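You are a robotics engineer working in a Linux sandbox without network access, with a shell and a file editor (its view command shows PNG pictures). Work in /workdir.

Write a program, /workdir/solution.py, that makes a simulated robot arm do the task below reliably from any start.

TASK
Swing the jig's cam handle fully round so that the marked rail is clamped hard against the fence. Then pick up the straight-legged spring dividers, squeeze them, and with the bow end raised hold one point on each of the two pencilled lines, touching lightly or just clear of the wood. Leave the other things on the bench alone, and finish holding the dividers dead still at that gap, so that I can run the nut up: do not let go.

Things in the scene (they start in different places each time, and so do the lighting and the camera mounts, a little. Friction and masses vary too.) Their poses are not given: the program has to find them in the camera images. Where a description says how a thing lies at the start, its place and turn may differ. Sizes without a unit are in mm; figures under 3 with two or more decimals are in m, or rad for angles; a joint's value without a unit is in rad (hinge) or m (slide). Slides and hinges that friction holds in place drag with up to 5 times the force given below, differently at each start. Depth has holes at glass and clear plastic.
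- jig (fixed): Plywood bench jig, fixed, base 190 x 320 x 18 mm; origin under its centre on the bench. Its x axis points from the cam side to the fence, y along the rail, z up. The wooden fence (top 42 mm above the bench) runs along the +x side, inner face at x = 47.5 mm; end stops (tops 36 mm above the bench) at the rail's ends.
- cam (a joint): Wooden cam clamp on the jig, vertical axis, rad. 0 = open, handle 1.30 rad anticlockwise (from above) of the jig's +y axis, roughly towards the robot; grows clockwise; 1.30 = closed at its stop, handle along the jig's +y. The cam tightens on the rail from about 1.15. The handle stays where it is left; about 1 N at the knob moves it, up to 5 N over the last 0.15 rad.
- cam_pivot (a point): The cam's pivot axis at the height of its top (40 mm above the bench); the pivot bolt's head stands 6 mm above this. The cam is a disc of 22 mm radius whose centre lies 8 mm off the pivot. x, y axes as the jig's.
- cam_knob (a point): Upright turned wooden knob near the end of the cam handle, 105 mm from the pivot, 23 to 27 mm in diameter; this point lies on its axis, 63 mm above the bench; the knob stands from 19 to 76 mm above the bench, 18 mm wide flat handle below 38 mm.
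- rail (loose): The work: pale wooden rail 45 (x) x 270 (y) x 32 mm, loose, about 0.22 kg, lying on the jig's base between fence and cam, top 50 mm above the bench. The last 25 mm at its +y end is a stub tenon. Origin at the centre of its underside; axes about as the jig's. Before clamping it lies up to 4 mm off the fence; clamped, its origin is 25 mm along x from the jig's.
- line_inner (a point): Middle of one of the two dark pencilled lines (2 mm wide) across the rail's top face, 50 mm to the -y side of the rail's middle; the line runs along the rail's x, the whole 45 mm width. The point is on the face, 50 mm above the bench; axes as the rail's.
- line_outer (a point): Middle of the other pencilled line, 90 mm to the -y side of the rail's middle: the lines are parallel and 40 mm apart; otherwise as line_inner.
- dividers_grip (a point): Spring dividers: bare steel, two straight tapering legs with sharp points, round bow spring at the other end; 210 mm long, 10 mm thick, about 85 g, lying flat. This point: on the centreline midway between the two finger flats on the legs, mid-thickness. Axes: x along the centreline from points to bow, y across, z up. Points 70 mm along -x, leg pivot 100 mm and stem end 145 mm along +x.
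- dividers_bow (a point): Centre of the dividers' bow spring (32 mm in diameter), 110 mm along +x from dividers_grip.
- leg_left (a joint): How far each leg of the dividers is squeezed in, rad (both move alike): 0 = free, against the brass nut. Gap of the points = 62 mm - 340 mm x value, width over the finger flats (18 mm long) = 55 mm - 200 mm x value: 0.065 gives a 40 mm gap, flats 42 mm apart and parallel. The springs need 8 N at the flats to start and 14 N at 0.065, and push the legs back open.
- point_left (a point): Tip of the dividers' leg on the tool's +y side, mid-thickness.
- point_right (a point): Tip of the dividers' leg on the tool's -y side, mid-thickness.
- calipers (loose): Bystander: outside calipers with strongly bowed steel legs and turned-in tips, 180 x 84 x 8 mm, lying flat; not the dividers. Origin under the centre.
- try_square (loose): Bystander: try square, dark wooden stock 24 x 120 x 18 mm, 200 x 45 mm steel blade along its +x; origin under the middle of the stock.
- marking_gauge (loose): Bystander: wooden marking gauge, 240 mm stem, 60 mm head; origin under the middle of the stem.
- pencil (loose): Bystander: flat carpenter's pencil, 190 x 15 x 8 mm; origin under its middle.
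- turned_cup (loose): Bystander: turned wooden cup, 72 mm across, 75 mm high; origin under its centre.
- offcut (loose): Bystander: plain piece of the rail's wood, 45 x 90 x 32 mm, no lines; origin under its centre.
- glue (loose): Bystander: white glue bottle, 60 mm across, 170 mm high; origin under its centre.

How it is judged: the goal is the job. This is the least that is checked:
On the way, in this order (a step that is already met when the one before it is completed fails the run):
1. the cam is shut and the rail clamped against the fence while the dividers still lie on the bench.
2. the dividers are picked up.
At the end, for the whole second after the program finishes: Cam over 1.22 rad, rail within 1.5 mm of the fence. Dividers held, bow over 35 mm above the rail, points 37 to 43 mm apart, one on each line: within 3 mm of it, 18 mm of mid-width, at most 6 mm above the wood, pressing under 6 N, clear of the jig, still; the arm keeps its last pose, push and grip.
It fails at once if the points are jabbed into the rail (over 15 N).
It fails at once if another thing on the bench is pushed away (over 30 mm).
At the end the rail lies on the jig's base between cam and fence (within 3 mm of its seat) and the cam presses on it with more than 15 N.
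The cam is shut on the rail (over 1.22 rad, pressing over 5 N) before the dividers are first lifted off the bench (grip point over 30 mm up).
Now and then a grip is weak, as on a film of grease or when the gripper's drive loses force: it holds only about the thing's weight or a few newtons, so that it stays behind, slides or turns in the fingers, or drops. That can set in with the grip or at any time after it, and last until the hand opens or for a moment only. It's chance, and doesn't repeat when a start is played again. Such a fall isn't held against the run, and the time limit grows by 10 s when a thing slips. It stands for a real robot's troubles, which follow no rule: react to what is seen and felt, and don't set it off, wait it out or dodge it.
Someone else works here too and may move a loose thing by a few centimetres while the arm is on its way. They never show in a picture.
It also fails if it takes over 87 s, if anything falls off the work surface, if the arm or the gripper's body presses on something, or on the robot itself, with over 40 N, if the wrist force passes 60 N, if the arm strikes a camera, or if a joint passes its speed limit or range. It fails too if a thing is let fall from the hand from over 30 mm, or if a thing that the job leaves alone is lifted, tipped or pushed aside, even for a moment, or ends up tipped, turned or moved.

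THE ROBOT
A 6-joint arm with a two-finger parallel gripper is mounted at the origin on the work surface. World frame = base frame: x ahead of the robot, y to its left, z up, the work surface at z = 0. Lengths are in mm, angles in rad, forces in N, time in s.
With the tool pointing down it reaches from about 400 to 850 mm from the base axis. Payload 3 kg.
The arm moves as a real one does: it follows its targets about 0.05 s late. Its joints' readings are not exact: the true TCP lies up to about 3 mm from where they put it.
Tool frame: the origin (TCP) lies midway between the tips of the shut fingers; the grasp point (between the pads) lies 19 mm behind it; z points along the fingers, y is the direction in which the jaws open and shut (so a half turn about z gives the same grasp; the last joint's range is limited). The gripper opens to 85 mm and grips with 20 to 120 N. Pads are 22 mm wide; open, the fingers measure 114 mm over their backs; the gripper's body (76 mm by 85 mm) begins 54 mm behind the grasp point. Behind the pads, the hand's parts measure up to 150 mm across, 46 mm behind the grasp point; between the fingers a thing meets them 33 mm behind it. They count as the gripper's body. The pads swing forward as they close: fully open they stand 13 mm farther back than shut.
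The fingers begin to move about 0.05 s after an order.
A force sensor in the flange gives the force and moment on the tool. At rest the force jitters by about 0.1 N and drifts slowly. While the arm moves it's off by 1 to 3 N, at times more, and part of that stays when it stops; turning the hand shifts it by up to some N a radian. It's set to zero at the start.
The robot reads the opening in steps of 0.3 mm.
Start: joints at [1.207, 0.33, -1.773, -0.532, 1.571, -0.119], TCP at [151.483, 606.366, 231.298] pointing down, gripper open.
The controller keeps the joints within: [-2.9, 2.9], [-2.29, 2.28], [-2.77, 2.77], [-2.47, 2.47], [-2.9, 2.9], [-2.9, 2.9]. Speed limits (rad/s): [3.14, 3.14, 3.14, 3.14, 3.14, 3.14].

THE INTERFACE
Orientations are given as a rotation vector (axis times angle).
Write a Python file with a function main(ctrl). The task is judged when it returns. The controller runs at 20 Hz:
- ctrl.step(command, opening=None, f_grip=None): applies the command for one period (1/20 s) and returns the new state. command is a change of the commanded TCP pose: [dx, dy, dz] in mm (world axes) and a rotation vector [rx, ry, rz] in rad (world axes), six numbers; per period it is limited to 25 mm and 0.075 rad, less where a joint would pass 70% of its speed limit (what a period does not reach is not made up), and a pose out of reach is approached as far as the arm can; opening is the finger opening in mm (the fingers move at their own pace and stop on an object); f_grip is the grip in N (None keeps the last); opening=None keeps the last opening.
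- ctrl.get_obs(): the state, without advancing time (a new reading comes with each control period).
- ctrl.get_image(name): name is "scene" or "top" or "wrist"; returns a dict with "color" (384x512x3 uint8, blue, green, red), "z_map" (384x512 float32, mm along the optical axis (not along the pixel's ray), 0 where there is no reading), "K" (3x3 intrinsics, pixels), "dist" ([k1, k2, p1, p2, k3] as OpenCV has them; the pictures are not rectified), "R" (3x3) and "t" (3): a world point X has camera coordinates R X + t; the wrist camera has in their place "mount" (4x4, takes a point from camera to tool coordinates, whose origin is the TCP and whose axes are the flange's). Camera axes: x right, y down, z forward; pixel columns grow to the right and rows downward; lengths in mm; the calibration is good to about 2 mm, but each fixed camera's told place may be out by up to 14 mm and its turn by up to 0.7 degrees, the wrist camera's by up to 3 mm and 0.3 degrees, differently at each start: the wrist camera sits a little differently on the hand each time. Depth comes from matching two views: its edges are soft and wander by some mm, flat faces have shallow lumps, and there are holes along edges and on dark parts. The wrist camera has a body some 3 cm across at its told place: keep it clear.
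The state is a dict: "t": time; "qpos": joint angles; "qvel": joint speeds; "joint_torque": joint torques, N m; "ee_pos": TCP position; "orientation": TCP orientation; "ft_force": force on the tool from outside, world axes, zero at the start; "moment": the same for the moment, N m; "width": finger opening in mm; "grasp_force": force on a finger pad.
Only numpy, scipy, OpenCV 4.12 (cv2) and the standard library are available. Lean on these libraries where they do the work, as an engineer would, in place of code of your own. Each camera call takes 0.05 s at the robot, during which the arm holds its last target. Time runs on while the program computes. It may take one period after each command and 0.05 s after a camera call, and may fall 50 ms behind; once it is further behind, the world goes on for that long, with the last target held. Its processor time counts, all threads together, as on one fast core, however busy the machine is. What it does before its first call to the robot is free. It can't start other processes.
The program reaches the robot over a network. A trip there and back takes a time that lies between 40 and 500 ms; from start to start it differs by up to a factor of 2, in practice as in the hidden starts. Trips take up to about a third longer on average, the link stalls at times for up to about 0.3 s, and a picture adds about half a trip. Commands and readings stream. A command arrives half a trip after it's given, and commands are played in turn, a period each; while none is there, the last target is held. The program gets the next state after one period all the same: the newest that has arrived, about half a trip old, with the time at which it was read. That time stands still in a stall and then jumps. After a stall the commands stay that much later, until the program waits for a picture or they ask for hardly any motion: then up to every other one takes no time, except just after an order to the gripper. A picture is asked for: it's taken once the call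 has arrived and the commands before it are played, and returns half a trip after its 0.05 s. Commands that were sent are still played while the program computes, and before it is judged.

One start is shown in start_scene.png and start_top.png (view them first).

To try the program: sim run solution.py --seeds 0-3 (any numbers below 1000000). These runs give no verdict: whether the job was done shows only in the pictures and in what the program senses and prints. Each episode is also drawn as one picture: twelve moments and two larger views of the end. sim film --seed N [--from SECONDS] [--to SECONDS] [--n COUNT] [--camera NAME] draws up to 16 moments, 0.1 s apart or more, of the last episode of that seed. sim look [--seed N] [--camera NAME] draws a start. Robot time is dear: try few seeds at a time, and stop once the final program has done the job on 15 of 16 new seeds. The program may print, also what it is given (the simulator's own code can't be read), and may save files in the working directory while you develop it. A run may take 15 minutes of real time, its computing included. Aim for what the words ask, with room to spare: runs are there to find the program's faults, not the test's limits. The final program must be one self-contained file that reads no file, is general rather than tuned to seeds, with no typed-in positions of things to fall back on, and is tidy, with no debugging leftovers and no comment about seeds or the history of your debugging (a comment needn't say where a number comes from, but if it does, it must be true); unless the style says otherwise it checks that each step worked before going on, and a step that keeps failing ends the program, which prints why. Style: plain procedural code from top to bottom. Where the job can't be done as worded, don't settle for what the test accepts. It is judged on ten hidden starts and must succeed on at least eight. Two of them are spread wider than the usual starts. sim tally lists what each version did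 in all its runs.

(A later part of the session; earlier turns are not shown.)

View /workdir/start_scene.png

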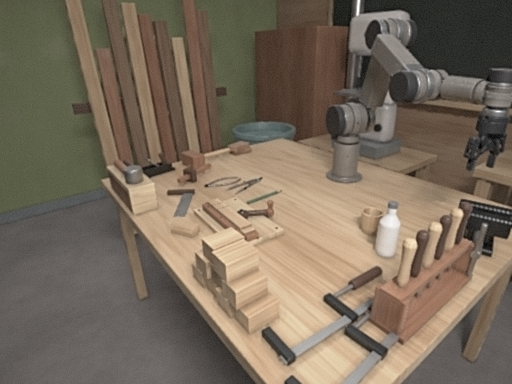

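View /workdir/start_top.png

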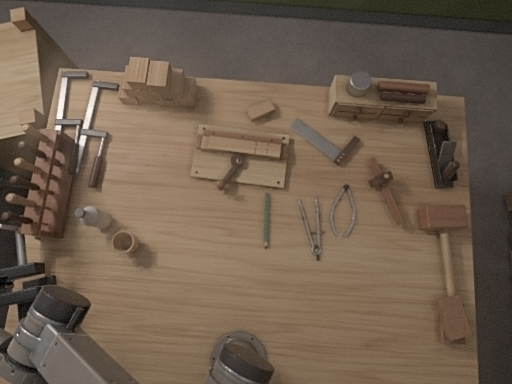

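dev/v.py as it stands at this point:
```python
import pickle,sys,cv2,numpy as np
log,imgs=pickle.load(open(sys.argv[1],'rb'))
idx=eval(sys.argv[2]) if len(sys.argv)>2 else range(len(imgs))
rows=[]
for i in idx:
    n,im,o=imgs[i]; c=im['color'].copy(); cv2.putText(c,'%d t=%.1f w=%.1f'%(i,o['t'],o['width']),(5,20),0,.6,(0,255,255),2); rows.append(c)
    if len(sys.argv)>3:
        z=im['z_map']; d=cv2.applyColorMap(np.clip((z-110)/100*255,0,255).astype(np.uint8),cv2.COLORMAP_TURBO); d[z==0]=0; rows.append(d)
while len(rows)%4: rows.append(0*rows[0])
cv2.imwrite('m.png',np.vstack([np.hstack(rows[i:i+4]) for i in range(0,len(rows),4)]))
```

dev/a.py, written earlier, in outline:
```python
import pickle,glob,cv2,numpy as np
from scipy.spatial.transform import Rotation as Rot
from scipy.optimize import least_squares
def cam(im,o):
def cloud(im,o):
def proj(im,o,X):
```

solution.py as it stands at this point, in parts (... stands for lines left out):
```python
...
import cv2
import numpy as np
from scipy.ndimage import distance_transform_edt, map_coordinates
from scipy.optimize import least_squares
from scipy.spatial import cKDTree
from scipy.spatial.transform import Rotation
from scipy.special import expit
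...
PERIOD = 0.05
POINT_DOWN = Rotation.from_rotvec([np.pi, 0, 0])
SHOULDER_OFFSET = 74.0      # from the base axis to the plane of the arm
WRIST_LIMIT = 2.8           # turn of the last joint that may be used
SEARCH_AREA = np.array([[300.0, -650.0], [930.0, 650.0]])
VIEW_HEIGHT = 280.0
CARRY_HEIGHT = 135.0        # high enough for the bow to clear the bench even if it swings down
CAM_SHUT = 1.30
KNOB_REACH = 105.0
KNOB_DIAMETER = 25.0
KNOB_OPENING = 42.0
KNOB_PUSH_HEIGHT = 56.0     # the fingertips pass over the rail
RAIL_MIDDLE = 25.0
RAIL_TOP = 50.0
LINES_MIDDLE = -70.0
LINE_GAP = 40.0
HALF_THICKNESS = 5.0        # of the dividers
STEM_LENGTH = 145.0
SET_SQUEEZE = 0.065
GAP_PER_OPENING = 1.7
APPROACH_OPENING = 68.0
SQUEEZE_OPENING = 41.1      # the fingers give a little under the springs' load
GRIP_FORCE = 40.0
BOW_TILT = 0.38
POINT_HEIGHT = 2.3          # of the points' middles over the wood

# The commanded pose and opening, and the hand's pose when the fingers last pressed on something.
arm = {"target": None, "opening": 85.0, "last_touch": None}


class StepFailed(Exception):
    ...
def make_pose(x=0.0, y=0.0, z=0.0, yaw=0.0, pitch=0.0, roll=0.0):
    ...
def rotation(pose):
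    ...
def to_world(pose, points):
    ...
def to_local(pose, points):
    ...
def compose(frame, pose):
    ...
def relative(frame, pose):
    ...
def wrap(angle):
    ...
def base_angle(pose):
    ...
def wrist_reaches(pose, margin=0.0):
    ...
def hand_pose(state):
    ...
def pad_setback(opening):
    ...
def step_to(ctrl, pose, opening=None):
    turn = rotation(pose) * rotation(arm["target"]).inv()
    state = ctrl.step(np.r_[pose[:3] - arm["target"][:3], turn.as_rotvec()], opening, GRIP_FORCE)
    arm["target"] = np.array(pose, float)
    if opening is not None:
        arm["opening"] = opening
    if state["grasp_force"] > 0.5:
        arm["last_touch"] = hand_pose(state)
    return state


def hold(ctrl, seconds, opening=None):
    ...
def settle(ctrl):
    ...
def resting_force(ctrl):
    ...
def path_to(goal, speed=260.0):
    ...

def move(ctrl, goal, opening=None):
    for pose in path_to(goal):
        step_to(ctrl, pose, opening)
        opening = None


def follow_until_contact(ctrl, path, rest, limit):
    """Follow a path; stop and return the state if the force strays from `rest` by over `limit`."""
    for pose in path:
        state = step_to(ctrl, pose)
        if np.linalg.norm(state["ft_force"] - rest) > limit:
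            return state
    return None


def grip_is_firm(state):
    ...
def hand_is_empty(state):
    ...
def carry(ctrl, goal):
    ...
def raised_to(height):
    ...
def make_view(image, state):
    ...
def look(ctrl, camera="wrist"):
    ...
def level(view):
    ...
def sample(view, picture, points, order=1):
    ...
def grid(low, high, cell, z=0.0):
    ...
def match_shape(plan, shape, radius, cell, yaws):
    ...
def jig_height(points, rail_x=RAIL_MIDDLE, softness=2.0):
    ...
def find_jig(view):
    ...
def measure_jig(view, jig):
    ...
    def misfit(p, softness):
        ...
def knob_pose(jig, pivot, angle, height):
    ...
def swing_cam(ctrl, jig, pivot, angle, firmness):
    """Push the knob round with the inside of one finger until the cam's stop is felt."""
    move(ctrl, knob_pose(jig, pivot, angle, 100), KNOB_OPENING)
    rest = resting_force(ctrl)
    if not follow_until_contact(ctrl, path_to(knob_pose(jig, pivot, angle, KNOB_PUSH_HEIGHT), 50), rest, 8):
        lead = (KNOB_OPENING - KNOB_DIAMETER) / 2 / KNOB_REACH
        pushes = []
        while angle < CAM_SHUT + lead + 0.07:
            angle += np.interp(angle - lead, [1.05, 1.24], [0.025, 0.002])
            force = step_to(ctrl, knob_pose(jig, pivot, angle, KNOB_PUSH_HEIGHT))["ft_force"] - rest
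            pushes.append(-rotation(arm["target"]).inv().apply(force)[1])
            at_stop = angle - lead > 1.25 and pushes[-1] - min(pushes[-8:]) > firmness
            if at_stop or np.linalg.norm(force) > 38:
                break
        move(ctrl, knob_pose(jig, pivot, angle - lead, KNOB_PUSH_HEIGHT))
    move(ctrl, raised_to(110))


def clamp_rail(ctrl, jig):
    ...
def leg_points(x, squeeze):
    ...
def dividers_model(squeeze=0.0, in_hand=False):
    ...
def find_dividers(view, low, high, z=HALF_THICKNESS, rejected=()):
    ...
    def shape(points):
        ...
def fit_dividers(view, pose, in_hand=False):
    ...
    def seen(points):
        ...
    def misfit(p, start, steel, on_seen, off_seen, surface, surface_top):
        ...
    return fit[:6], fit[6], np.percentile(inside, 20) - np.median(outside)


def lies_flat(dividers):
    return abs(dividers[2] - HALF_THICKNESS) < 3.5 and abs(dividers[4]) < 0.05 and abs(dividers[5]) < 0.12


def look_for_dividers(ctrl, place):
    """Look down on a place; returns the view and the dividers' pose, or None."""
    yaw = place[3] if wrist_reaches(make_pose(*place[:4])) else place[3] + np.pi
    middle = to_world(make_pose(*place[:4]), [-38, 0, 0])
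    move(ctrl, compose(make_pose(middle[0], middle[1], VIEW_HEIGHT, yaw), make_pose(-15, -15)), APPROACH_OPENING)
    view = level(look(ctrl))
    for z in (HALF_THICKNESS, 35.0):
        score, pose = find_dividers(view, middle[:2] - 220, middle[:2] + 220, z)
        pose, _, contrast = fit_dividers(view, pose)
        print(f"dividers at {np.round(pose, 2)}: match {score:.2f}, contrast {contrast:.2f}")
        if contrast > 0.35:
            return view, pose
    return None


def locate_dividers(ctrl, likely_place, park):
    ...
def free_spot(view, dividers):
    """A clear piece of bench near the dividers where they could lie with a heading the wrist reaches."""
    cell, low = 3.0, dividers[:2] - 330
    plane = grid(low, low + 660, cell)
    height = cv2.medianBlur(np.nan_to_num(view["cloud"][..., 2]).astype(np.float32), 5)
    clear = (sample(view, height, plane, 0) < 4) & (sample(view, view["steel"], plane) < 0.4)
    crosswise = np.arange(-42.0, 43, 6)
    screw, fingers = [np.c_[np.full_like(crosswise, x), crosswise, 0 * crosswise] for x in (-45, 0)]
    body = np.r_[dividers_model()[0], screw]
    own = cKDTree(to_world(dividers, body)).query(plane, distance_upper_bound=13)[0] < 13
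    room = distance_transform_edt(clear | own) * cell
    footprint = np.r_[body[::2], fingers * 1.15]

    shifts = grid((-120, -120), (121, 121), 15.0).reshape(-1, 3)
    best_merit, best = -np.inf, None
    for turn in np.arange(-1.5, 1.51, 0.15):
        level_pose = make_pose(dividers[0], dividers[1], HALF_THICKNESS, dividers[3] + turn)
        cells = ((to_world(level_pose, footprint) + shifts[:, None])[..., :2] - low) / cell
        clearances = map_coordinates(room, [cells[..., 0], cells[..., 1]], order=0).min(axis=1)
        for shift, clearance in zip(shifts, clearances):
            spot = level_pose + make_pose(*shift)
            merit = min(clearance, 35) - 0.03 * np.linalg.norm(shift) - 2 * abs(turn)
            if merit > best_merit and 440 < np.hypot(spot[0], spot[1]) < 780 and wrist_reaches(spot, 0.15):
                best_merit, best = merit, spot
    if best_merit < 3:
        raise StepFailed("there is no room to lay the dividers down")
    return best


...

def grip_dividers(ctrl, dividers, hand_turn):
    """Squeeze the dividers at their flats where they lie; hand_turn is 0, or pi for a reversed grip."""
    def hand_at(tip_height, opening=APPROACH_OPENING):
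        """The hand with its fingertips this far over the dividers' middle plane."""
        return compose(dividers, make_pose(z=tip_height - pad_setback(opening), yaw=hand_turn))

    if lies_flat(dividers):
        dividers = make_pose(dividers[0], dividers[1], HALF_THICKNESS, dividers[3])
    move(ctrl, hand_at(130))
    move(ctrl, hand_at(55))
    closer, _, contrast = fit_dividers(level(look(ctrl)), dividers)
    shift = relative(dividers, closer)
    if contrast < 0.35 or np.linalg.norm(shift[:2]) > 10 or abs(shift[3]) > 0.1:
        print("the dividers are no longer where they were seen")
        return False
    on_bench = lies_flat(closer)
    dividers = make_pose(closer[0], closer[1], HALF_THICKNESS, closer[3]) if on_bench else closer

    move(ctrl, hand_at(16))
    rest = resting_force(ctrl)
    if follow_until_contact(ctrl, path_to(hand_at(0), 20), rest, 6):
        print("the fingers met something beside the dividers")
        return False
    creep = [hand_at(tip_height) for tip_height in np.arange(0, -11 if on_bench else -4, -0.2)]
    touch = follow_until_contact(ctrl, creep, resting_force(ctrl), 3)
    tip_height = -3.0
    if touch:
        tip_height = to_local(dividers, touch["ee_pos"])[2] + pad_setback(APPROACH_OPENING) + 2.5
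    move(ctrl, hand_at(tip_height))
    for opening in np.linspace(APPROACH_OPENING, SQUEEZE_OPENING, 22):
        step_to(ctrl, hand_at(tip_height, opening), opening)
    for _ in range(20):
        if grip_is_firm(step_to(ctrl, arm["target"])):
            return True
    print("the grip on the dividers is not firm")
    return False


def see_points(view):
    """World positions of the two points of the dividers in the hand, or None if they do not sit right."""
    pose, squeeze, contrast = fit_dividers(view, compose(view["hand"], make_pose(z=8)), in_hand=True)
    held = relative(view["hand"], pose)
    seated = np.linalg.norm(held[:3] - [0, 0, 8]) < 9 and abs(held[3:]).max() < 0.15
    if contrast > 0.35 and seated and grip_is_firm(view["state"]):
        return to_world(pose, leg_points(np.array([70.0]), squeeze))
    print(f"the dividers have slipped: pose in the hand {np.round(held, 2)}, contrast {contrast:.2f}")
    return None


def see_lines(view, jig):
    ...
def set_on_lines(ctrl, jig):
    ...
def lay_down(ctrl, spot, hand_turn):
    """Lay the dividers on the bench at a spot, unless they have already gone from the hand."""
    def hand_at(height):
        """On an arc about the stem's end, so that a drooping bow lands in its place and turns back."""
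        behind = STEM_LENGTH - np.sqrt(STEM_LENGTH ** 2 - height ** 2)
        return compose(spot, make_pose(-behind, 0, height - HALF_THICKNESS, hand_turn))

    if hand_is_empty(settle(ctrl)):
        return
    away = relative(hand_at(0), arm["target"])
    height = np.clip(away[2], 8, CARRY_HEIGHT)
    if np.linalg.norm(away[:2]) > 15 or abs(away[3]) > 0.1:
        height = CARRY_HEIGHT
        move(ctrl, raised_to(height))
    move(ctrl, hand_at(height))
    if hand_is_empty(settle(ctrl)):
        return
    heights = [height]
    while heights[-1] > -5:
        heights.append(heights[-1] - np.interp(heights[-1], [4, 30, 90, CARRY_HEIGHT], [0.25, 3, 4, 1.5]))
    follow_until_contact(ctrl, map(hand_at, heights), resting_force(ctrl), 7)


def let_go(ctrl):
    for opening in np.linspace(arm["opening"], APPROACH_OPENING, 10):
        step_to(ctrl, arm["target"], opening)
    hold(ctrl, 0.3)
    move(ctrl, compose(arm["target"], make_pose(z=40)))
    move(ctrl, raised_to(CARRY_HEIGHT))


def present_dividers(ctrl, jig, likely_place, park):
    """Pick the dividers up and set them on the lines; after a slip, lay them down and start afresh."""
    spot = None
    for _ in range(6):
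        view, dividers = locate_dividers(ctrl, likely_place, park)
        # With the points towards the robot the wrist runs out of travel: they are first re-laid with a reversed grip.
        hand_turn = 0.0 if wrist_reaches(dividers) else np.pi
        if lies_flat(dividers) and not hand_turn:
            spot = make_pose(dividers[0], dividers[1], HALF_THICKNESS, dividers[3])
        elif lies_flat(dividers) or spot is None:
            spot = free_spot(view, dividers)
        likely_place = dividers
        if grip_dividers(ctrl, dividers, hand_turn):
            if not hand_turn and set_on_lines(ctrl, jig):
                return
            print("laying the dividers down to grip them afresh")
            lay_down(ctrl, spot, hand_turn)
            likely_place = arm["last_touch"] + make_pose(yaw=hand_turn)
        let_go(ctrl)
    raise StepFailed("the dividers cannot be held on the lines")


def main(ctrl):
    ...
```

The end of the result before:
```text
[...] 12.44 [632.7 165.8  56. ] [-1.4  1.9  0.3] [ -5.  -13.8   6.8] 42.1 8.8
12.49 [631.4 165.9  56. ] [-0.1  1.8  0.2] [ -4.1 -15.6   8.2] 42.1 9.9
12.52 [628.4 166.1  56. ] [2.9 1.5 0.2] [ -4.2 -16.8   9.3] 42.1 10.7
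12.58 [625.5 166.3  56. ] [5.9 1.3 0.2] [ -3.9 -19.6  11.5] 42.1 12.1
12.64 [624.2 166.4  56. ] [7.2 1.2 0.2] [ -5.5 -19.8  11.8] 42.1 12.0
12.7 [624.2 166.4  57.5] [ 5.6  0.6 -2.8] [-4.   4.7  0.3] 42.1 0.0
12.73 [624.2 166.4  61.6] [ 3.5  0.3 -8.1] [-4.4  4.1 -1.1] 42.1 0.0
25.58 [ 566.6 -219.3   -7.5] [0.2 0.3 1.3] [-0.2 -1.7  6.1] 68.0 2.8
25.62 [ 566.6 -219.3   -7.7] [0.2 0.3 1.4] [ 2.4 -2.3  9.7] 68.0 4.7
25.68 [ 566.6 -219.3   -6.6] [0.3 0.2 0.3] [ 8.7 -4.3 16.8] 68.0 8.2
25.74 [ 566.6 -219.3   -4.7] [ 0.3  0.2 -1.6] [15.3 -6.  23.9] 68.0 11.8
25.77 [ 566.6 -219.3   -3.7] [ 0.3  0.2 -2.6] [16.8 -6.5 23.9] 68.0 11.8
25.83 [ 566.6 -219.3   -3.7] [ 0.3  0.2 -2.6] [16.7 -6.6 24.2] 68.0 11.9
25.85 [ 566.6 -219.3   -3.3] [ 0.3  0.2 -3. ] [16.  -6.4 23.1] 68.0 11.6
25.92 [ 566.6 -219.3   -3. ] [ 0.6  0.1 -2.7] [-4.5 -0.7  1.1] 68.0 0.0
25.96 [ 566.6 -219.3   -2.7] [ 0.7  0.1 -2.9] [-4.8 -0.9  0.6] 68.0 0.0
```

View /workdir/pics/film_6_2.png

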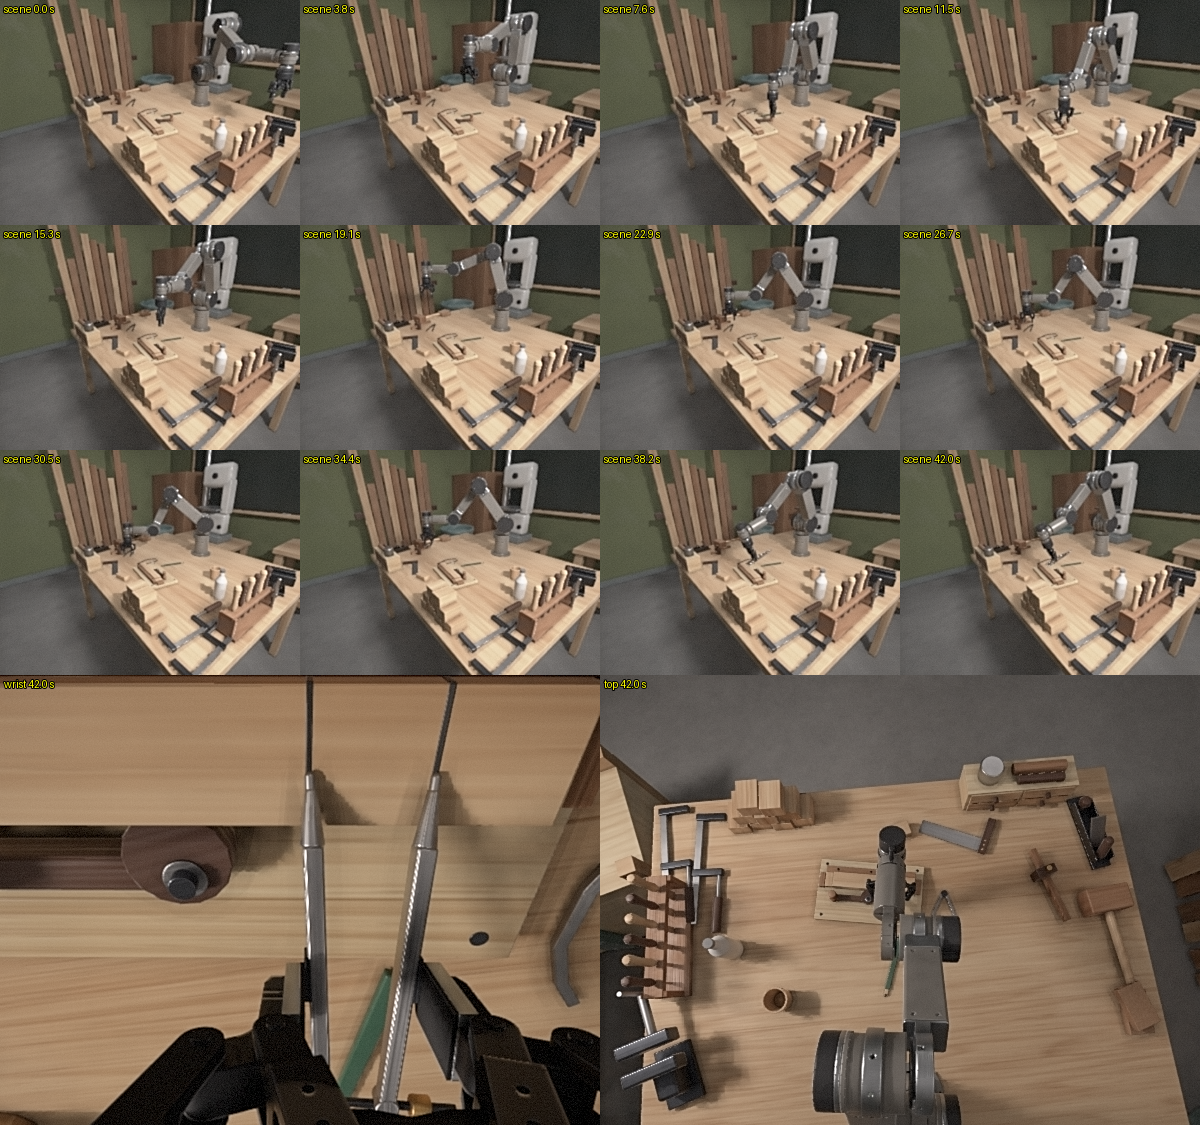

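```bash
cd /workdir; cat > dev/t2.py <<'E'
import sys; sys.path.insert(0,'.')
import pickle
from solution import *
np.set_printoptions(precision=2,suppress=True,linewidth=150)
for f,a in (('21588800',5),('21588121',3),('21588405',3)):
    log,imgs=pickle.load(open(f'data/run_{f}.pkl','rb'))
    V=lambda k:make_view(*imgs[k][1:])
    v=level(V(a)); c=v['hand'][:2]; d=fit_dividers(v,find_dividers(v,c-220,c+220)[1])[0]
    v=V(a+1);vl=level(v); print('plane',v['eye']-vl['eye'])
    for dx in (0,3,-3): print(relative(d,fit_dividers(vl,compose(d,make_pose(dx)))[0]))
    for k in (a+2,len(imgs)-1):
        v=V(k);p,sq,c=fit_dividers(v,compose(v['hand'],make_pose(z=8)),True); print(relative(v['hand'],p),c,v['state']['width'],v['state']['grasp_force'])
    F=np.array([l[2]['ft_force'][2] for l in log]);Z=np.array([l[2]['ee_pos'][2] for l in log]);t=np.array([l[2]['t'] for l in log])
    i=np.where((Z<0)&(F>4))[0][0]; print('touch',Z[i],'dt',np.percentile(np.diff(t),[1,10,50,90,99]),(np.diff(t)==0).mean())
E
python3 dev/t2.py; python3 dev/v.py data/run_21588405.pkl 'range(1,9)'
```

View /workdir/m.png

```text
plane [0.   0.   1.77]
[-2.77 -0.09  0.75  0.   -0.01 -0.  ]
[-2.77 -0.06  0.83  0.   -0.01 -0.01]
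[-2.76 -0.09  0.8   0.   -0.01 -0.  ]
[ 1.8  -1.72  3.71  0.   -0.02 -0.02] 0.790604 41.495999999999995 13.896198570728302
[ 0.99 -1.57  4.02  0.   -0.01 -0.01] 0.65035236 40.872 14.108148068189621
touch -6.1221672909810945 dt [0.   0.03 0.05 0.07 0.32] 0.024691358024691357
plane [0.   0.   4.09]
[-3.47 -0.05  0.72  0.   -0.   -0.  ]
[-3.45 -0.05  0.73  0.   -0.   -0.  ]
[-3.37 -0.04  0.75  0.   -0.   -0.  ]
[ 1.54 -2.16  5.3   0.02 -0.02 -0.  ] 0.78343445 41.495999999999995 13.843578100204468
[ 2.8  -1.68  4.69  0.02 -0.03  0.  ] 0.7383277 41.495999999999995 13.860735297203064
touch -6.310588981379334 dt [0.02 0.03 0.05 0.07 0.3 ] 0.007911392405063292
plane [0.   0.   0.38]
[-2.63  0.12  1.    0.    0.    0.01]
[-2.89  0.1   1.03  0.    0.    0.01]
[-2.57  0.09  0.98  0.    0.01  0.01]
[ 2.65 -1.51  2.31  0.    0.    0.01] 0.8296561 41.495999999999995 13.737898617982864
[ 2.29 -1.23  2.19  0.01 -0.    0.  ] 0.7307173 41.495999999999995 13.755226582288742
touch -6.205611279184425 dt [0.   0.03 0.05 0.07 0.3 ] 0.014684287812041116
```

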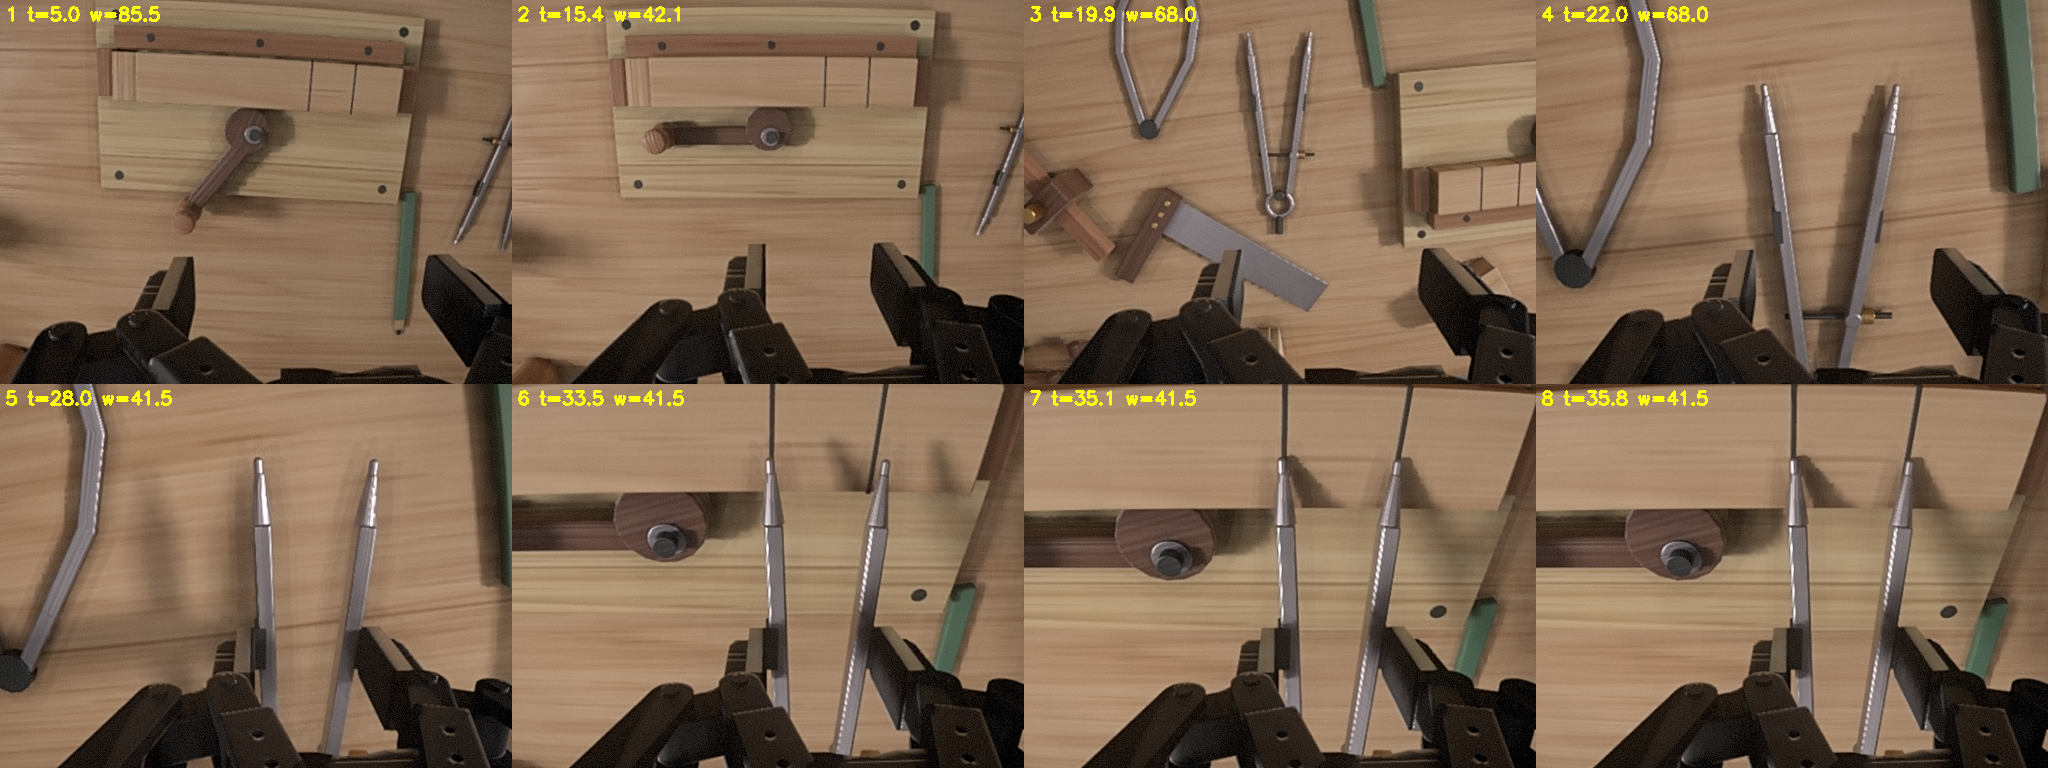

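```bash
cd /workdir; python3 - <<'E'
s=open('solution.py').read()
def rep(a,b):
    global s
    assert s.count(a)==1,a
    s=s.replace(a,b)
rep('turn.as_rotvec()], opening, GRIP_FORCE)','turn.as_rotvec()], opening,\n                      None if opening is None else GRIP_FORCE)')
rep('''def follow_until_contact(''','''def feel_to(ctrl, pose):
    """Take one step and wait for a new reading, so that the arm does not push on while the link stalls."""
    last_reading = ctrl.get_obs()["t"]
    state = step_to(ctrl, pose)
    while state["t"] == last_reading:
        state = step_to(ctrl, pose)
    return state


def descent(start, end, heights, strides):
    """Heights from start down to end, with the stride per period interpolated from a table."""
    path = [start]
    while path[-1] > end:
        path.append(path[-1] - np.interp(path[-1], heights, strides))
    return path


def follow_until_contact(''')
rep('''        state = step_to(ctrl, pose)
        if np.linalg.norm(state["ft_force"] - rest)''','''        state = feel_to(ctrl, pose)
        if np.linalg.norm(state["ft_force"] - rest)''')
rep('force = step_to(ctrl, knob_pose','force = feel_to(ctrl, knob_pose')
a=s.index('    if contrast < 0.35 or np.linalg.norm(shift'); b=s.index('    move(ctrl, hand_at(tip_height))')
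s=s[:a]+'''    if contrast < 0.35 or np.linalg.norm(shift[:2]) > 7 or abs(shift[3]) > 0.1:
        print("the dividers are no longer where they were seen")
        return False
    # From here the bow is out of the picture, so the first view is the better one along the legs.
    dividers = compose(closer, make_pose(-shift[0]))
    on_bench = lies_flat(dividers)
    if on_bench:
        dividers = laid_flat(dividers)

    move(ctrl, hand_at(12))
    creep = descent(12, -8 if on_bench else -3, [-0.5, 1, 7, 9], [0.1, 0.2, 0.2, 0.5])
    touch = follow_until_contact(ctrl, map(hand_at, creep), resting_force(ctrl), 5)
    tip_height = -3.0
    if touch:
        tip_height = to_local(dividers, touch["ee_pos"])[2] + pad_setback(APPROACH_OPENING) + 2.5
    if tip_height > 2:
        print("the fingers met something beside the dividers")
        return False
'''+s[b:]
rep('''    if lies_flat(dividers):
        dividers = make_pose(dividers[0], dividers[1], HALF_THICKNESS, dividers[3])
''','''    if lies_flat(dividers):
        dividers = laid_flat(dividers)
''')
rep('''def look_for_dividers''','''def laid_flat(dividers):
    return make_pose(dividers[0], dividers[1], HALF_THICKNESS, dividers[3])


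def look_for_dividers''')
rep('spot = make_pose(dividers[0], dividers[1], HALF_THICKNESS, dividers[3])','spot = laid_flat(dividers)')
rep('level_pose = make_pose(dividers[0], dividers[1], HALF_THICKNESS, dividers[3] + turn)','level_pose = laid_flat(dividers) + make_pose(yaw=turn)')
rep('make_pose(z=8)), in_hand','make_pose(z=SEAT_HEIGHT)), in_hand')
rep('[0, 0, 8]) < 9 and abs(held[3:]).max() < 0.15','[0, 0, SEAT_HEIGHT]) < 8 and abs(held[3:]).max() < 0.12')
rep('BOW_TILT = 0.38','SEAT_HEIGHT = 4.0           # of the gripped dividers\' middle plane over the TCP\nBOW_TILT = 0.4')
a=s.index('    heights = [height]'); b=s.index('def let_go')
s=s[:a]+'''    heights = descent(height, 3.5, [4, 30, 90, CARRY_HEIGHT], [0.25, 3, 4, 1.5])
    follow_until_contact(ctrl, map(hand_at, heights), resting_force(ctrl), 10)
    settle(ctrl)


'''+s[b:]
open('solution.py','w').write(s)
E
cat solution.py dev/rec.py > dev/try.py; sim run dev/try.py --seeds 5-10
```

```text
seed 5: ran (76.71 s, 1.5 s of it while the program computed)
  peaks (forces smoothed over 0.04 s; joint_speed as a share of its limit): {'wrist_N': 24.74, 'joint_speed': 0.57}
  printed:
    4.5 [1] cam at 0.023 rad, rail at x = 22.9 mm
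    15.6 [2] cam at 1.301 rad, rail at x = 25.5 mm
    19.3 [3] dividers at [ 460.42 -245.1     4.3    -2.81    0.     -0.01]: match 0.89, contrast 0.67
    34.8 [6] points 40.6 mm apart, [ 1.   1.7 13.9] mm from their aim
    36.3 [7] points 40.3 mm apart, [ 0.9  1.  -0.5] mm from their aim
    36.9 [8] points 40.1 mm apart, [ 1.4 -1.2  0.3] mm from their aim
    37.7 [9] points 40.3 mm apart, [ 1.1 -1.3 -0.8] mm from their aim
    38.5 [10] points 40.0 mm apart, [ 1.1  0.3 -0.1] mm from their aim
    39.3 [11] points 40.2 mm apart, [1.1 0.9 0.5] mm from their aim
    40.0 [12] points 40.2 mm apart, [1.2 1.  0.6] mm from their aim
    41.2 [13] points 40.2 mm apart, [ 1.5 -0.2  0.6] mm from their aim
    42.0 [14] points 40.1 mm apart, [ 1.9 -0.6  1.1] mm from their aim
    42.8 [15] points 40.0 mm apart, [ 2.  -0.5  0.2] mm from their aim
    43.6 [16] points 40.0 mm apart, [ 1.3 -0.7 -0.9] mm from their aim
    44.4 [17] points 40.1 mm apart, [ 1.6 -0.7 -0.4] mm from their aim
    44.7 [17] the points do not come to rest on the lines
    44.7 [17] laying the dividers down to grip them afresh
    56.1 [18] dividers at [ 458.81 -243.5     4.54   -2.82   -0.01    0.  ]: match 0.87, contrast 0.67
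    72.0 [21] points 40.8 mm apart, [ 1.8  2.  13.9] mm from their aim
    73.5 [22] points 40.1 mm apart, [ 1.4 -0.4 -0.7] mm from their aim
    74.5 [23] points 40.0 mm apart, [ 1.6 -0.6  0.1] mm from their aim
    75.2 [24] points 40.0 mm apart, [ 1.7 -0.6  0.1] mm from their aim
    75.2 [24] holding the dividers on the lines
    75.2 [24] data/run_21610220.pkl
seed 6: ran (34.52 s, 0.71 s of it while the program computed)
  peaks (forces smoothed over 0.04 s; joint_speed as a share of its limit): {'wrist_N': 22.47, 'joint_speed': 0.53}
  printed:
    4.3 [1] cam at 0.237 rad, rail at x = 24.5 mm
    15.2 [2] cam at 1.299 rad, rail at x = 25.3 mm
    17.6 [3] dividers at [ 633.04 -125.99    4.29    0.86    0.     -0.01]: match 0.91, contrast 0.66
    30.8 [6] points 40.5 mm apart, [-1.7 -1.5 12.1] mm from their aim
    32.3 [7] points 39.9 mm apart, [-1.7 -0.4 -0. ] mm from their aim
    33.1 [8] points 39.9 mm apart, [-1.6 -0.3  0.2] mm from their aim
    33.1 [8] holding the dividers on the lines
    33.1 [8] data/run_21605040.pkl
seed 7: ran (38.19 s, 0.92 s of it while the program computed)
  peaks (forces smoothed over 0.04 s; joint_speed as a share of its limit): {'wrist_N': 20.8, 'joint_speed': 0.62}
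  printed:
    4.1 [1] cam at 0.364 rad, rail at x = 24.1 mm
    16.1 [2] cam at 1.311 rad, rail at x = 25.3 mm
    19.0 [3] dividers at [ 460.93 -165.7     4.53    1.79   -0.01   -0.01]: match 0.84, contrast 0.61
    33.7 [6] points 40.4 mm apart, [-0.7  0.7 13.2] mm from their aim
    35.1 [7] points 40.5 mm apart, [-0.4  0.3 -0.4] mm from their aim
    35.9 [8] points 40.4 mm apart, [-0.1  0.2 -0.4] mm from their aim
    36.8 [9] points 40.5 mm apart, [ 0.  -0.4 -0.4] mm from their aim
    36.8 [9] holding the dividers on the lines
    36.8 [9] data/run_21605464.pkl
seed 8: ran (43.74 s, 0.78 s of it while the program computed)
  peaks (forces smoothed over 0.04 s; joint_speed as a share of its limit): {'wrist_N': 28.21, 'joint_speed': 0.57}; upsets: ['dividers was moved 16 mm at 20.1 s']
  printed:
    5.0 [1] cam at 0.122 rad, rail at x = 24.3 mm
    16.2 [2] cam at 1.315 rad, rail at x = 25.4 mm
    19.2 [3] dividers at [ 478.53 -279.5     4.54    2.      0.     -0.01]: match 0.86, contrast 0.67
    21.5 [4] the dividers are no longer where they were seen
    24.8 [5] dividers at [ 487.86 -267.04    4.32    2.     -0.     -0.  ]: match 0.86, contrast 0.69
    39.6 [8] points 40.5 mm apart, [-0.2  1.9 11.6] mm from their aim
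    41.5 [9] points 39.8 mm apart, [-0.7  0.3  0. ] mm from their aim
    42.3 [10] points 39.9 mm apart, [-0.6 -0.3 -0.3] mm from their aim
    42.3 [10] holding the dividers on the lines
    42.3 [10] data/run_21606015.pkl
seed 9: ran (73.93 s, 1.14 s of it while the program computed)
  peaks (forces smoothed over 0.04 s; joint_speed as a share of its limit): {'wrist_N': 23.02, 'joint_speed': 0.56}; upsets: ['dividers was moved 22 mm at 18.0 s']
  printed:
    4.0 [1] cam at 0.265 rad, rail at x = 23.0 mm
    14.7 [2] cam at 1.294 rad, rail at x = 25.3 mm
    17.3 [3] dividers at [ 487.75 -291.77    4.56   -1.51   -0.     -0.01]: match 0.89, contrast 0.61
    19.2 [4] the dividers are no longer where they were seen
    22.6 [5] dividers at [ 468.57 -302.28    4.35   -1.51    0.      0.01]: match 0.90, contrast 0.59
    36.8 [8] points 40.6 mm apart, [ 2.4  2.4 10.9] mm from their aim
    38.1 [9] points 40.1 mm apart, [-0.4 -0.5 -1. ] mm from their aim
    38.7 [10] points 40.0 mm apart, [-0.4 -0.5 -0.9] mm from their aim
    39.4 [11] points 40.2 mm apart, [-1.  -0.5 -1.8] mm from their aim
    40.1 [12] points 40.0 mm apart, [-0.6 -0.5  1.7] mm from their aim
    41.2 [13] points 40.2 mm apart, [0.4 0.8 0.9] mm from their aim
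    42.1 [14] points 40.1 mm apart, [-0.5  1.  -0.9] mm from their aim
    42.8 [15] points 40.0 mm apart, [-0.1  0.1 -0.4] mm from their aim
    43.6 [16] points 39.9 mm apart, [-0.2 -0.6  0.3] mm from their aim
    44.4 [17] points 40.2 mm apart, [-0.7 -0.8 -0.5] mm from their aim
    45.0 [18] points 40.2 mm apart, [-0.9 -0.7  0.1] mm from their aim
    45.6 [19] points 40.1 mm apart, [-0.9 -0.6  0.1] mm from their aim
    45.9 [19] the points do not come to rest on the lines
    45.9 [19] laying the dividers down to grip them afresh
    55.8 [20] dividers at [ 466.72 -301.4     4.52   -1.52   -0.     -0.  ]: match 0.91, contrast 0.58
    70.3 [23] points 40.7 mm apart, [ 2.5  1.7 10.9] mm from their aim
    71.8 [24] points 40.0 mm apart, [-0.1  0.7 -0.8] mm from their aim
    72.5 [25] points 39.9 mm apart, [-0.2  0.  -0.8] mm from their aim
    72.5 [25] holding the dividers on the lines
    72.5 [25] data/run_21614128.pkl
seed 10: ran (40.32 s, 1.02 s of it while the program computed)
  peaks (forces smoothed over 0.04 s; joint_speed as a share of its limit): {'wrist_N': 19.61, 'joint_speed': 0.46}
  printed:
    4.0 [1] cam at 0.322 rad, rail at x = 23.7 mm
    15.9 [2] cam at 1.273 rad, rail at x = 25.4 mm
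    18.3 [3] dividers at [ 531.13 -243.83    4.44   -0.17   -0.     -0.  ]: match 0.89, contrast 0.69
    31.9 [6] points 41.0 mm apart, [-1.3  0.2 16.1] mm from their aim
    33.6 [7] points 40.3 mm apart, [-0.1  0.1 -1.9] mm from their aim
    34.2 [8] points 39.9 mm apart, [-2.8  0.1 -0.4] mm from their aim
    35.0 [9] points 40.0 mm apart, [-1.9 -0.   0.1] mm from their aim
    35.7 [10] points 40.0 mm apart, [-1.6  0.2  0.7] mm from their aim
    36.5 [11] points 39.9 mm apart, [-1.5  0.4  1. ] mm from their aim
    37.1 [12] points 39.9 mm apart, [-1.6  0.3  0.8] mm from their aim
    38.2 [13] points 40.2 mm apart, [ 0.6 -0.2 -0.7] mm from their aim
    38.9 [14] points 40.2 mm apart, [ 0.8 -0.4 -0.5] mm from their aim
    38.9 [14] holding the dividers on the lines
    38.9 [14] data/run_21610242.pkl
seed 5 drawn, picture: /workdir/pics/film_12_5.png
seed 6 drawn, picture: /workdir/pics/film_12_6.png
seed 7 drawn, picture: /workdir/pics/film_12_7.png
seed 8 drawn, picture: /workdir/pics/film_12_8.png
seed 9 drawn, picture: /workdir/pics/film_12_9.png
seed 10 drawn, picture: /workdir/pics/film_12_10.png
6 run
```

```bash
cd /workdir; cat > dev/t3.py <<'E'
import sys; sys.path.insert(0,'.')
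import pickle
from solution import *
np.set_printoptions(precision=2,suppress=True,linewidth=170)
for f,rng in (('21610220',range(6,18)),('21614128',range(8,20))):
    log,imgs=pickle.load(open(f'data/run_{f}.pkl','rb'))
    V=lambda k:make_view(*imgs[k][1:])
    j=find_jig(level(V(0))); j=measure_jig(level(V(2)),j)[0]
    for k in rng:
        v=V(k);P=see_points(v);L=see_lines(v,j); tg=[l[3] for l in log if l[2]['t']==v['state']['t']][0]
        print(k,'cmd',tg[:3],'read-cmd',v['hand'][:3]-tg[:3],(v['hand'][3:]-tg[3:])*1000,'inhand',to_local(v['hand'],P.mean(0)),'L',L,'err',P.mean(0)-L)
log,imgs=pickle.load(open(f'data/run_21610220.pkl','rb'))
for l in log:
    if 36.0<l[2]['t']<39.5: print(round(l[2]['t'],2),l[3][:3],l[2]['ee_pos'],abs(l[2]['qvel']).max().round(3))
for f in ('21610242','21614128','21605464'):
  log,imgs=pickle.load(open(f'data/run_{f}.pkl','rb'))
  print(np.array([-rotation(l[3]).inv().apply(l[2]['ft_force'])[1] for l in log[10:] if abs(l[3][2]-56)<.01]).round(1))
E
python3 dev/t3.py
```

```text
6 cmd [579.   125.84  90.63] read-cmd [0.14 0.16 0.51] [ 0.14 -1.01 -0.22] inhand [71.25 -1.71  2.29] L [643.98 116.07  49.38] err [ 1.21  1.57 16.18]
7 cmd [578.83 124.11  76.75] read-cmd [-0.25  1.57  0.51] [ 3.02 -1.21 -0.34] inhand [71.71 -2.02  2.17] L [643.98 116.07  49.57] err [1.02 1.09 1.85]
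8 cmd [578.73 123.13  77.2 ] read-cmd [-0.16  0.22 -0.33] [ 0.28 -0.18 -0.01] inhand [71.64 -1.68  3.06] L [644.   116.32  49.16] err [ 1.24 -1.36  2.64]
9 cmd [578.85 124.3   77.2 ] read-cmd [-0.4  -0.96 -0.43] [ 0.26  0.06 -0.04] inhand [71.73 -1.76  2.44] L [643.98 116.07  49.56] err [ 0.97 -1.18  1.53]
10 cmd [578.97 125.57  77.97] read-cmd [-0.25 -0.23 -0.31] [-0.27 -0.   -1.57] inhand [71.68 -1.96  2.42] L [644.03 116.57  49.76] err [1.13 0.09 2.22]
11 cmd [578.97 125.57  77.97] read-cmd [0.03 0.25 0.61] [ 0.03 -1.22 -0.05] inhand [71.69 -2.11  1.82] L [643.98 116.07  49.64] err [1.26 0.96 2.78]
12 cmd [578.89 124.69  77.49] read-cmd [0.12 1.13 1.09] [ 0.04 -1.22 -0.05] inhand [71.74 -2.01  1.9 ] L [643.98 116.07  49.6 ] err [1.34 1.06 2.87]
13 cmd [578.79 123.71  76.92] read-cmd [0.17 0.49 1.07] [ 0.32 -1.54  1.17] inhand [71.73 -1.86  2.38] L [643.98 116.07  49.47] err [ 1.49 -0.42  2.88]
14 cmd [578.79 123.71  76.92] read-cmd [0.51 0.21 1.16] [ 0.38 -2.93  0.13] inhand [71.52 -1.8   2.77] L [643.98 116.07  49.53] err [ 1.83 -0.63  3.43]
15 cmd [578.85 124.34  75.79] read-cmd [ 0.6  -0.41  0.89] [ 0.35 -2.49  0.05] inhand [71.38 -1.72  2.97] L [643.98 116.07  49.32] err [ 1.94 -0.54  2.47]
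16 cmd [578.85 124.34  75.79] read-cmd [-0.02 -0.45  0.35] [ 0.26 -1.16 -0.18] inhand [71.41 -1.77  2.8 ] L [643.98 116.07  49.62] err [ 1.24 -0.62  1.37]
17 cmd [578.85 124.34  75.79] read-cmd [-0.01 -0.45  0.35] [-1.08 -1.16 -0.7 ] inhand [71.47 -1.68  3.35] L [643.98 116.07  49.61] err [ 1.5  -0.64  1.86]
8 cmd [498.51  97.67  87.68] read-cmd [0.21 0.53 1.  ] [ 1.03 -1.77 -0.65] inhand [71.39 -1.47  5.55] L [564.32 101.84  52.86] err [ 2.08  2.56 13.25]
9 cmd [496.37  95.04  76.74] read-cmd [0.05 0.2  0.51] [ 0.75 -1.13 -0.09] inhand [71.38 -1.67  5.  ] L [564.35 101.59  52.84] err [-0.45 -0.4   1.29]
10 cmd [496.31  95.56  77.76] read-cmd [ 0.12 -0.34 -0.5 ] [ 0.71 -1.13 -0.09] inhand [71.36 -1.61  5.18] L [564.32 101.84  52.9 ] err [-0.37 -0.6   1.41]
11 cmd [496.31  95.56  77.76] read-cmd [-0.54 -0.37 -0.21] [0.76 0.58 0.03] inhand [71.55 -1.68  4.78] L [564.35 101.59  53.59] err [-1.06 -0.46  0.46]
12 cmd [496.26  96.08  79.6 ] read-cmd [ 0.05 -0.86  0.48] [-2.08 -0.75 -1.15] inhand [71.3  -1.46  5.08] L [564.35 101.59  53.06] err [-0.63 -0.41  3.99]
13 cmd [496.2   96.58  77.92] read-cmd [0.7  0.31 1.09] [-0.7  -2.46 -0.44] inhand [71.53 -1.8   4.96] L [564.32 101.84  52.73] err [0.24 0.8  3.17]
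14 cmd [496.29  95.75  77.05] read-cmd [0.02 1.11 0.61] [-0.68 -1.38 -0.37] inhand [71.38 -1.7   4.64] L [564.32 101.84  52.83] err [-0.65  0.83  1.41]
15 cmd [496.4   94.79  77.92] read-cmd [ 0.14  0.67 -0.29] [ 0.25 -1.31  1.08] inhand [71.42 -1.71  5.3 ] L [564.37 101.34  52.88] err [-0.19  0.01  1.92]
16 cmd [496.4   94.79  77.92] read-cmd [-0.11  0.21  0.39] [ 0.01 -0.9  -0.17] inhand [71.57 -1.51  5.58] L [564.32 101.84  53.03] err [-0.17 -0.74  2.62]
17 cmd [496.4   94.79  77.92] read-cmd [-0.1   0.21  0.43] [ 0.01 -0.97 -0.18] inhand [71.5  -1.69  4.45] L [564.32 101.84  52.86] err [-0.64 -0.97  1.82]
18 cmd [496.31  95.61  78.42] read-cmd [-0.46 -0.63  0.24] [ 0.03  0.16 -0.1 ] inhand [71.6 -1.6  4.9] L [564.32 101.84  52.91] err [-0.86 -0.88  2.37]
19 cmd [496.23  96.31  78.42] read-cmd [-0.38 -1.33  0.24] [-1.59  0.16 -0.73] inhand [71.65 -1.62  4.87] L [564.35 101.59  52.86] err [-0.85 -0.75  2.37]
36.27 [578.83 124.11  76.75] [578.58 125.68  77.26] 0.003
36.32 [578.83 124.11  76.75] [578.58 125.68  77.26] 0.002
36.38 [578.8  123.86  76.87] [578.67 125.29  77.26] 0.014
36.4 [578.75 123.38  77.08] [578.71 125.1   77.26] 0.012
36.44 [578.73 123.13  77.2 ] [578.77 124.79  77.26] 0.013
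36.52 [578.73 123.13  77.2 ] [578.92 124.15  77.26] 0.018
36.56 [578.73 123.13  77.2 ] [579.   123.76  77.26] 0.018
36.61 [578.73 123.13  77.2 ] [579.06 123.48  77.26] 0.007
36.9 [578.73 123.13  77.2 ] [578.57 123.35  76.87] 0.009
36.94 [578.73 123.13  77.2 ] [578.47 123.34  76.79] 0.003
36.98 [578.76 123.43  77.2 ] [578.45 123.34  76.78] 0.003
37.02 [578.82 123.99  77.2 ] [578.45 123.34  76.78] 0.002
37.1 [578.85 124.3   77.2 ] [578.44 123.34  76.78] 0.003
37.15 [578.85 124.3   77.2 ] [578.44 123.34  76.78] 0.002
37.19 [578.85 124.3   77.2 ] [578.44 123.34  76.78] 0.003
37.19 [578.85 124.3   77.2 ] [578.44 123.34  76.78] 0.003
37.68 [578.85 124.3   77.2 ] [578.44 123.34  76.78] 0.002
37.79 [578.85 124.3   77.2 ] [578.44 123.34  76.78] 0.003
37.85 [578.88 124.63  77.4 ] [578.44 123.34  76.77] 0.003
37.9 [578.94 125.24  77.77] [578.44 123.34  76.78] 0.033
37.94 [578.97 125.57  77.97] [578.44 123.34  76.78] 0.007
37.99 [578.97 125.57  77.97] [578.44 123.34  76.77] 0.017
38.02 [578.97 125.57  77.97] [578.4  123.34  76.77] 0.027
38.08 [578.97 125.57  77.97] [578.21 123.68  76.86] 0.016
38.15 [578.97 125.57  77.97] [578.44 124.19  77.17] 0.013
38.2 [578.97 125.57  77.97] [578.54 124.49  77.31] 0.008
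38.47 [578.97 125.57  77.97] [578.73 125.34  77.66] 0.005
38.58 [578.97 125.57  77.97] [578.75 125.44  77.71] 0.003
38.61 [578.97 125.57  77.97] [578.76 125.46  77.72] 0.003
38.66 [578.97 125.57  77.97] [578.76 125.48  77.76] 0.01
38.72 [578.97 125.57  77.97] [578.92 125.5   78.23] 0.009
38.77 [578.97 125.57  77.97] [578.99 125.51  78.46] 0.004
38.83 [578.97 125.57  77.97] [579.01 125.52  78.53] 0.002
38.85 [578.97 125.57  77.97] [579.01 125.52  78.54] 0.003
38.91 [578.97 125.57  77.97] [579.02 125.52  78.56] 0.002
38.98 [578.97 125.57  77.97] [579.02 125.52  78.56] 0.003
39.01 [578.97 125.57  77.97] [579.02 125.52  78.56] 0.001
39.32 [578.97 125.57  77.97] [579.01 125.82  78.58] 0.002
39.36 [578.97 125.57  77.97] [579.01 125.81  78.58] 0.003
39.41 [578.95 125.34  77.84] [579.01 125.82  78.58] 0.002
39.47 [578.91 124.92  77.61] [579.01 125.82  78.58] 0.004
[-2.  -1.8 -1.7 -0.6 -1.6 -2.3 -1.6  0.3  1.6  2.5  1.5  2.7  2.3  1.3  2.5  3.3  2.4  1.8  2.2  2.   0.3  1.   1.4  1.2  1.2  0.8  1.   0.5  1.6  0.   0.1  0.7  1.8
  1.2  1.   0.9  2.4  2.3  1.9  3.8  2.9  3.2  3.4  3.2  2.3  1.7  2.5  2.6  2.5  2.7  2.7  2.2  2.2  2.4  2.2  3.   2.9  2.8  3.1  3.1  3.1  3.7  3.4  3.5  3.8  3.8
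  4.2  3.7  3.7  3.2  3.6  3.8  3.9  3.6  4.2  4.1  4.   4.2  4.3  4.2  3.9  4.1  4.7  4.6  4.7  5.2  5.2  4.6  4.6  4.6  4.6  4.9  5.2  5.1  4.2  3.9  3.7  5.2  4.9
  5.4  5.3  5.3  5.7  5.4  5.2  5.4  4.9  5.2  5.2  5.   5.4  4.4  4.8  5.7  5.9  6.4  5.6  6.3  5.5  5.5  5.2  6.   4.8  5.   4.8]
[ 2.1  1.9  3.   3.9  3.1  3.2  3.1  7.3  7.1  6.8  5.8  7.1  6.8  5.9  7.1  7.1  7.5  7.2  7.9  7.2  7.9  7.6  7.4  7.2  7.9  7.   7.4  6.9  7.9  7.4  7.   7.8  8.
  6.7  7.9  7.9  7.1  6.7  6.9  7.1  6.7  7.   6.2  6.2  5.5  6.1  6.3  8.1  7.6  9.3  9.5  9.4  9.5  9.4  9.7 10.  10.1  9.8  9.6  9.6 10.2 10.2 10.   9.8 10.6 10.6
  9.9  9.9 10.1 10.8 10.7 10.4 10.2 11.1 10.4 10.6 10.1 11.2 11.2 10.6 10.9 11.  10.9 11.1 11.5 10.4 11.4 10.5 11.5 10.5 12.  11.7 12.2 10.9 12.5 11.2 11.9 11.  12.3
 12.5 16.5 18.4 21.3 24.2 24.4 19.7  3.1]
[ 3.9  3.1  2.4  5.2  3.9  3.4  3.7  4.6  6.5  6.9  6.2  5.6  7.2  6.6  7.5  7.6  6.4  5.6  6.5  5.9  5.5  5.3  6.1  5.9  6.   5.2  6.4  6.1  6.2  5.3  5.2  6.7  6.6
  6.3  5.9  6.7  5.9  6.3  7.   6.8  7.5  7.3  7.   7.5  7.5  7.5  7.5  7.4  7.5  7.7  7.8  7.9  8.5  8.6  8.5  8.7  8.7  8.4  8.8  8.8  8.7  8.1  8.3  8.2  8.5  8.6
  8.5  9.2  8.9  9.3  9.1  9.2  9.6  9.5  9.2  9.5  9.   9.5  9.4  9.5  9.7 10.2  9.7  9.6  9.2  9.6  9.1  9.2 10.2  9.7  9.7  8.8  9.1  9.1  9.1  9.1  9.1  8.4  8.3
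  8.3  7.6  7.9  8.1  8.5  8.5  9.8  9.6  9.4 10.2  9.8 10.2  9.8 11.1 10.5 11.2 10.6 11.1 10.7 10.9 11.7 10.4 11.2  9.9 12.9 14.  14.3]
```

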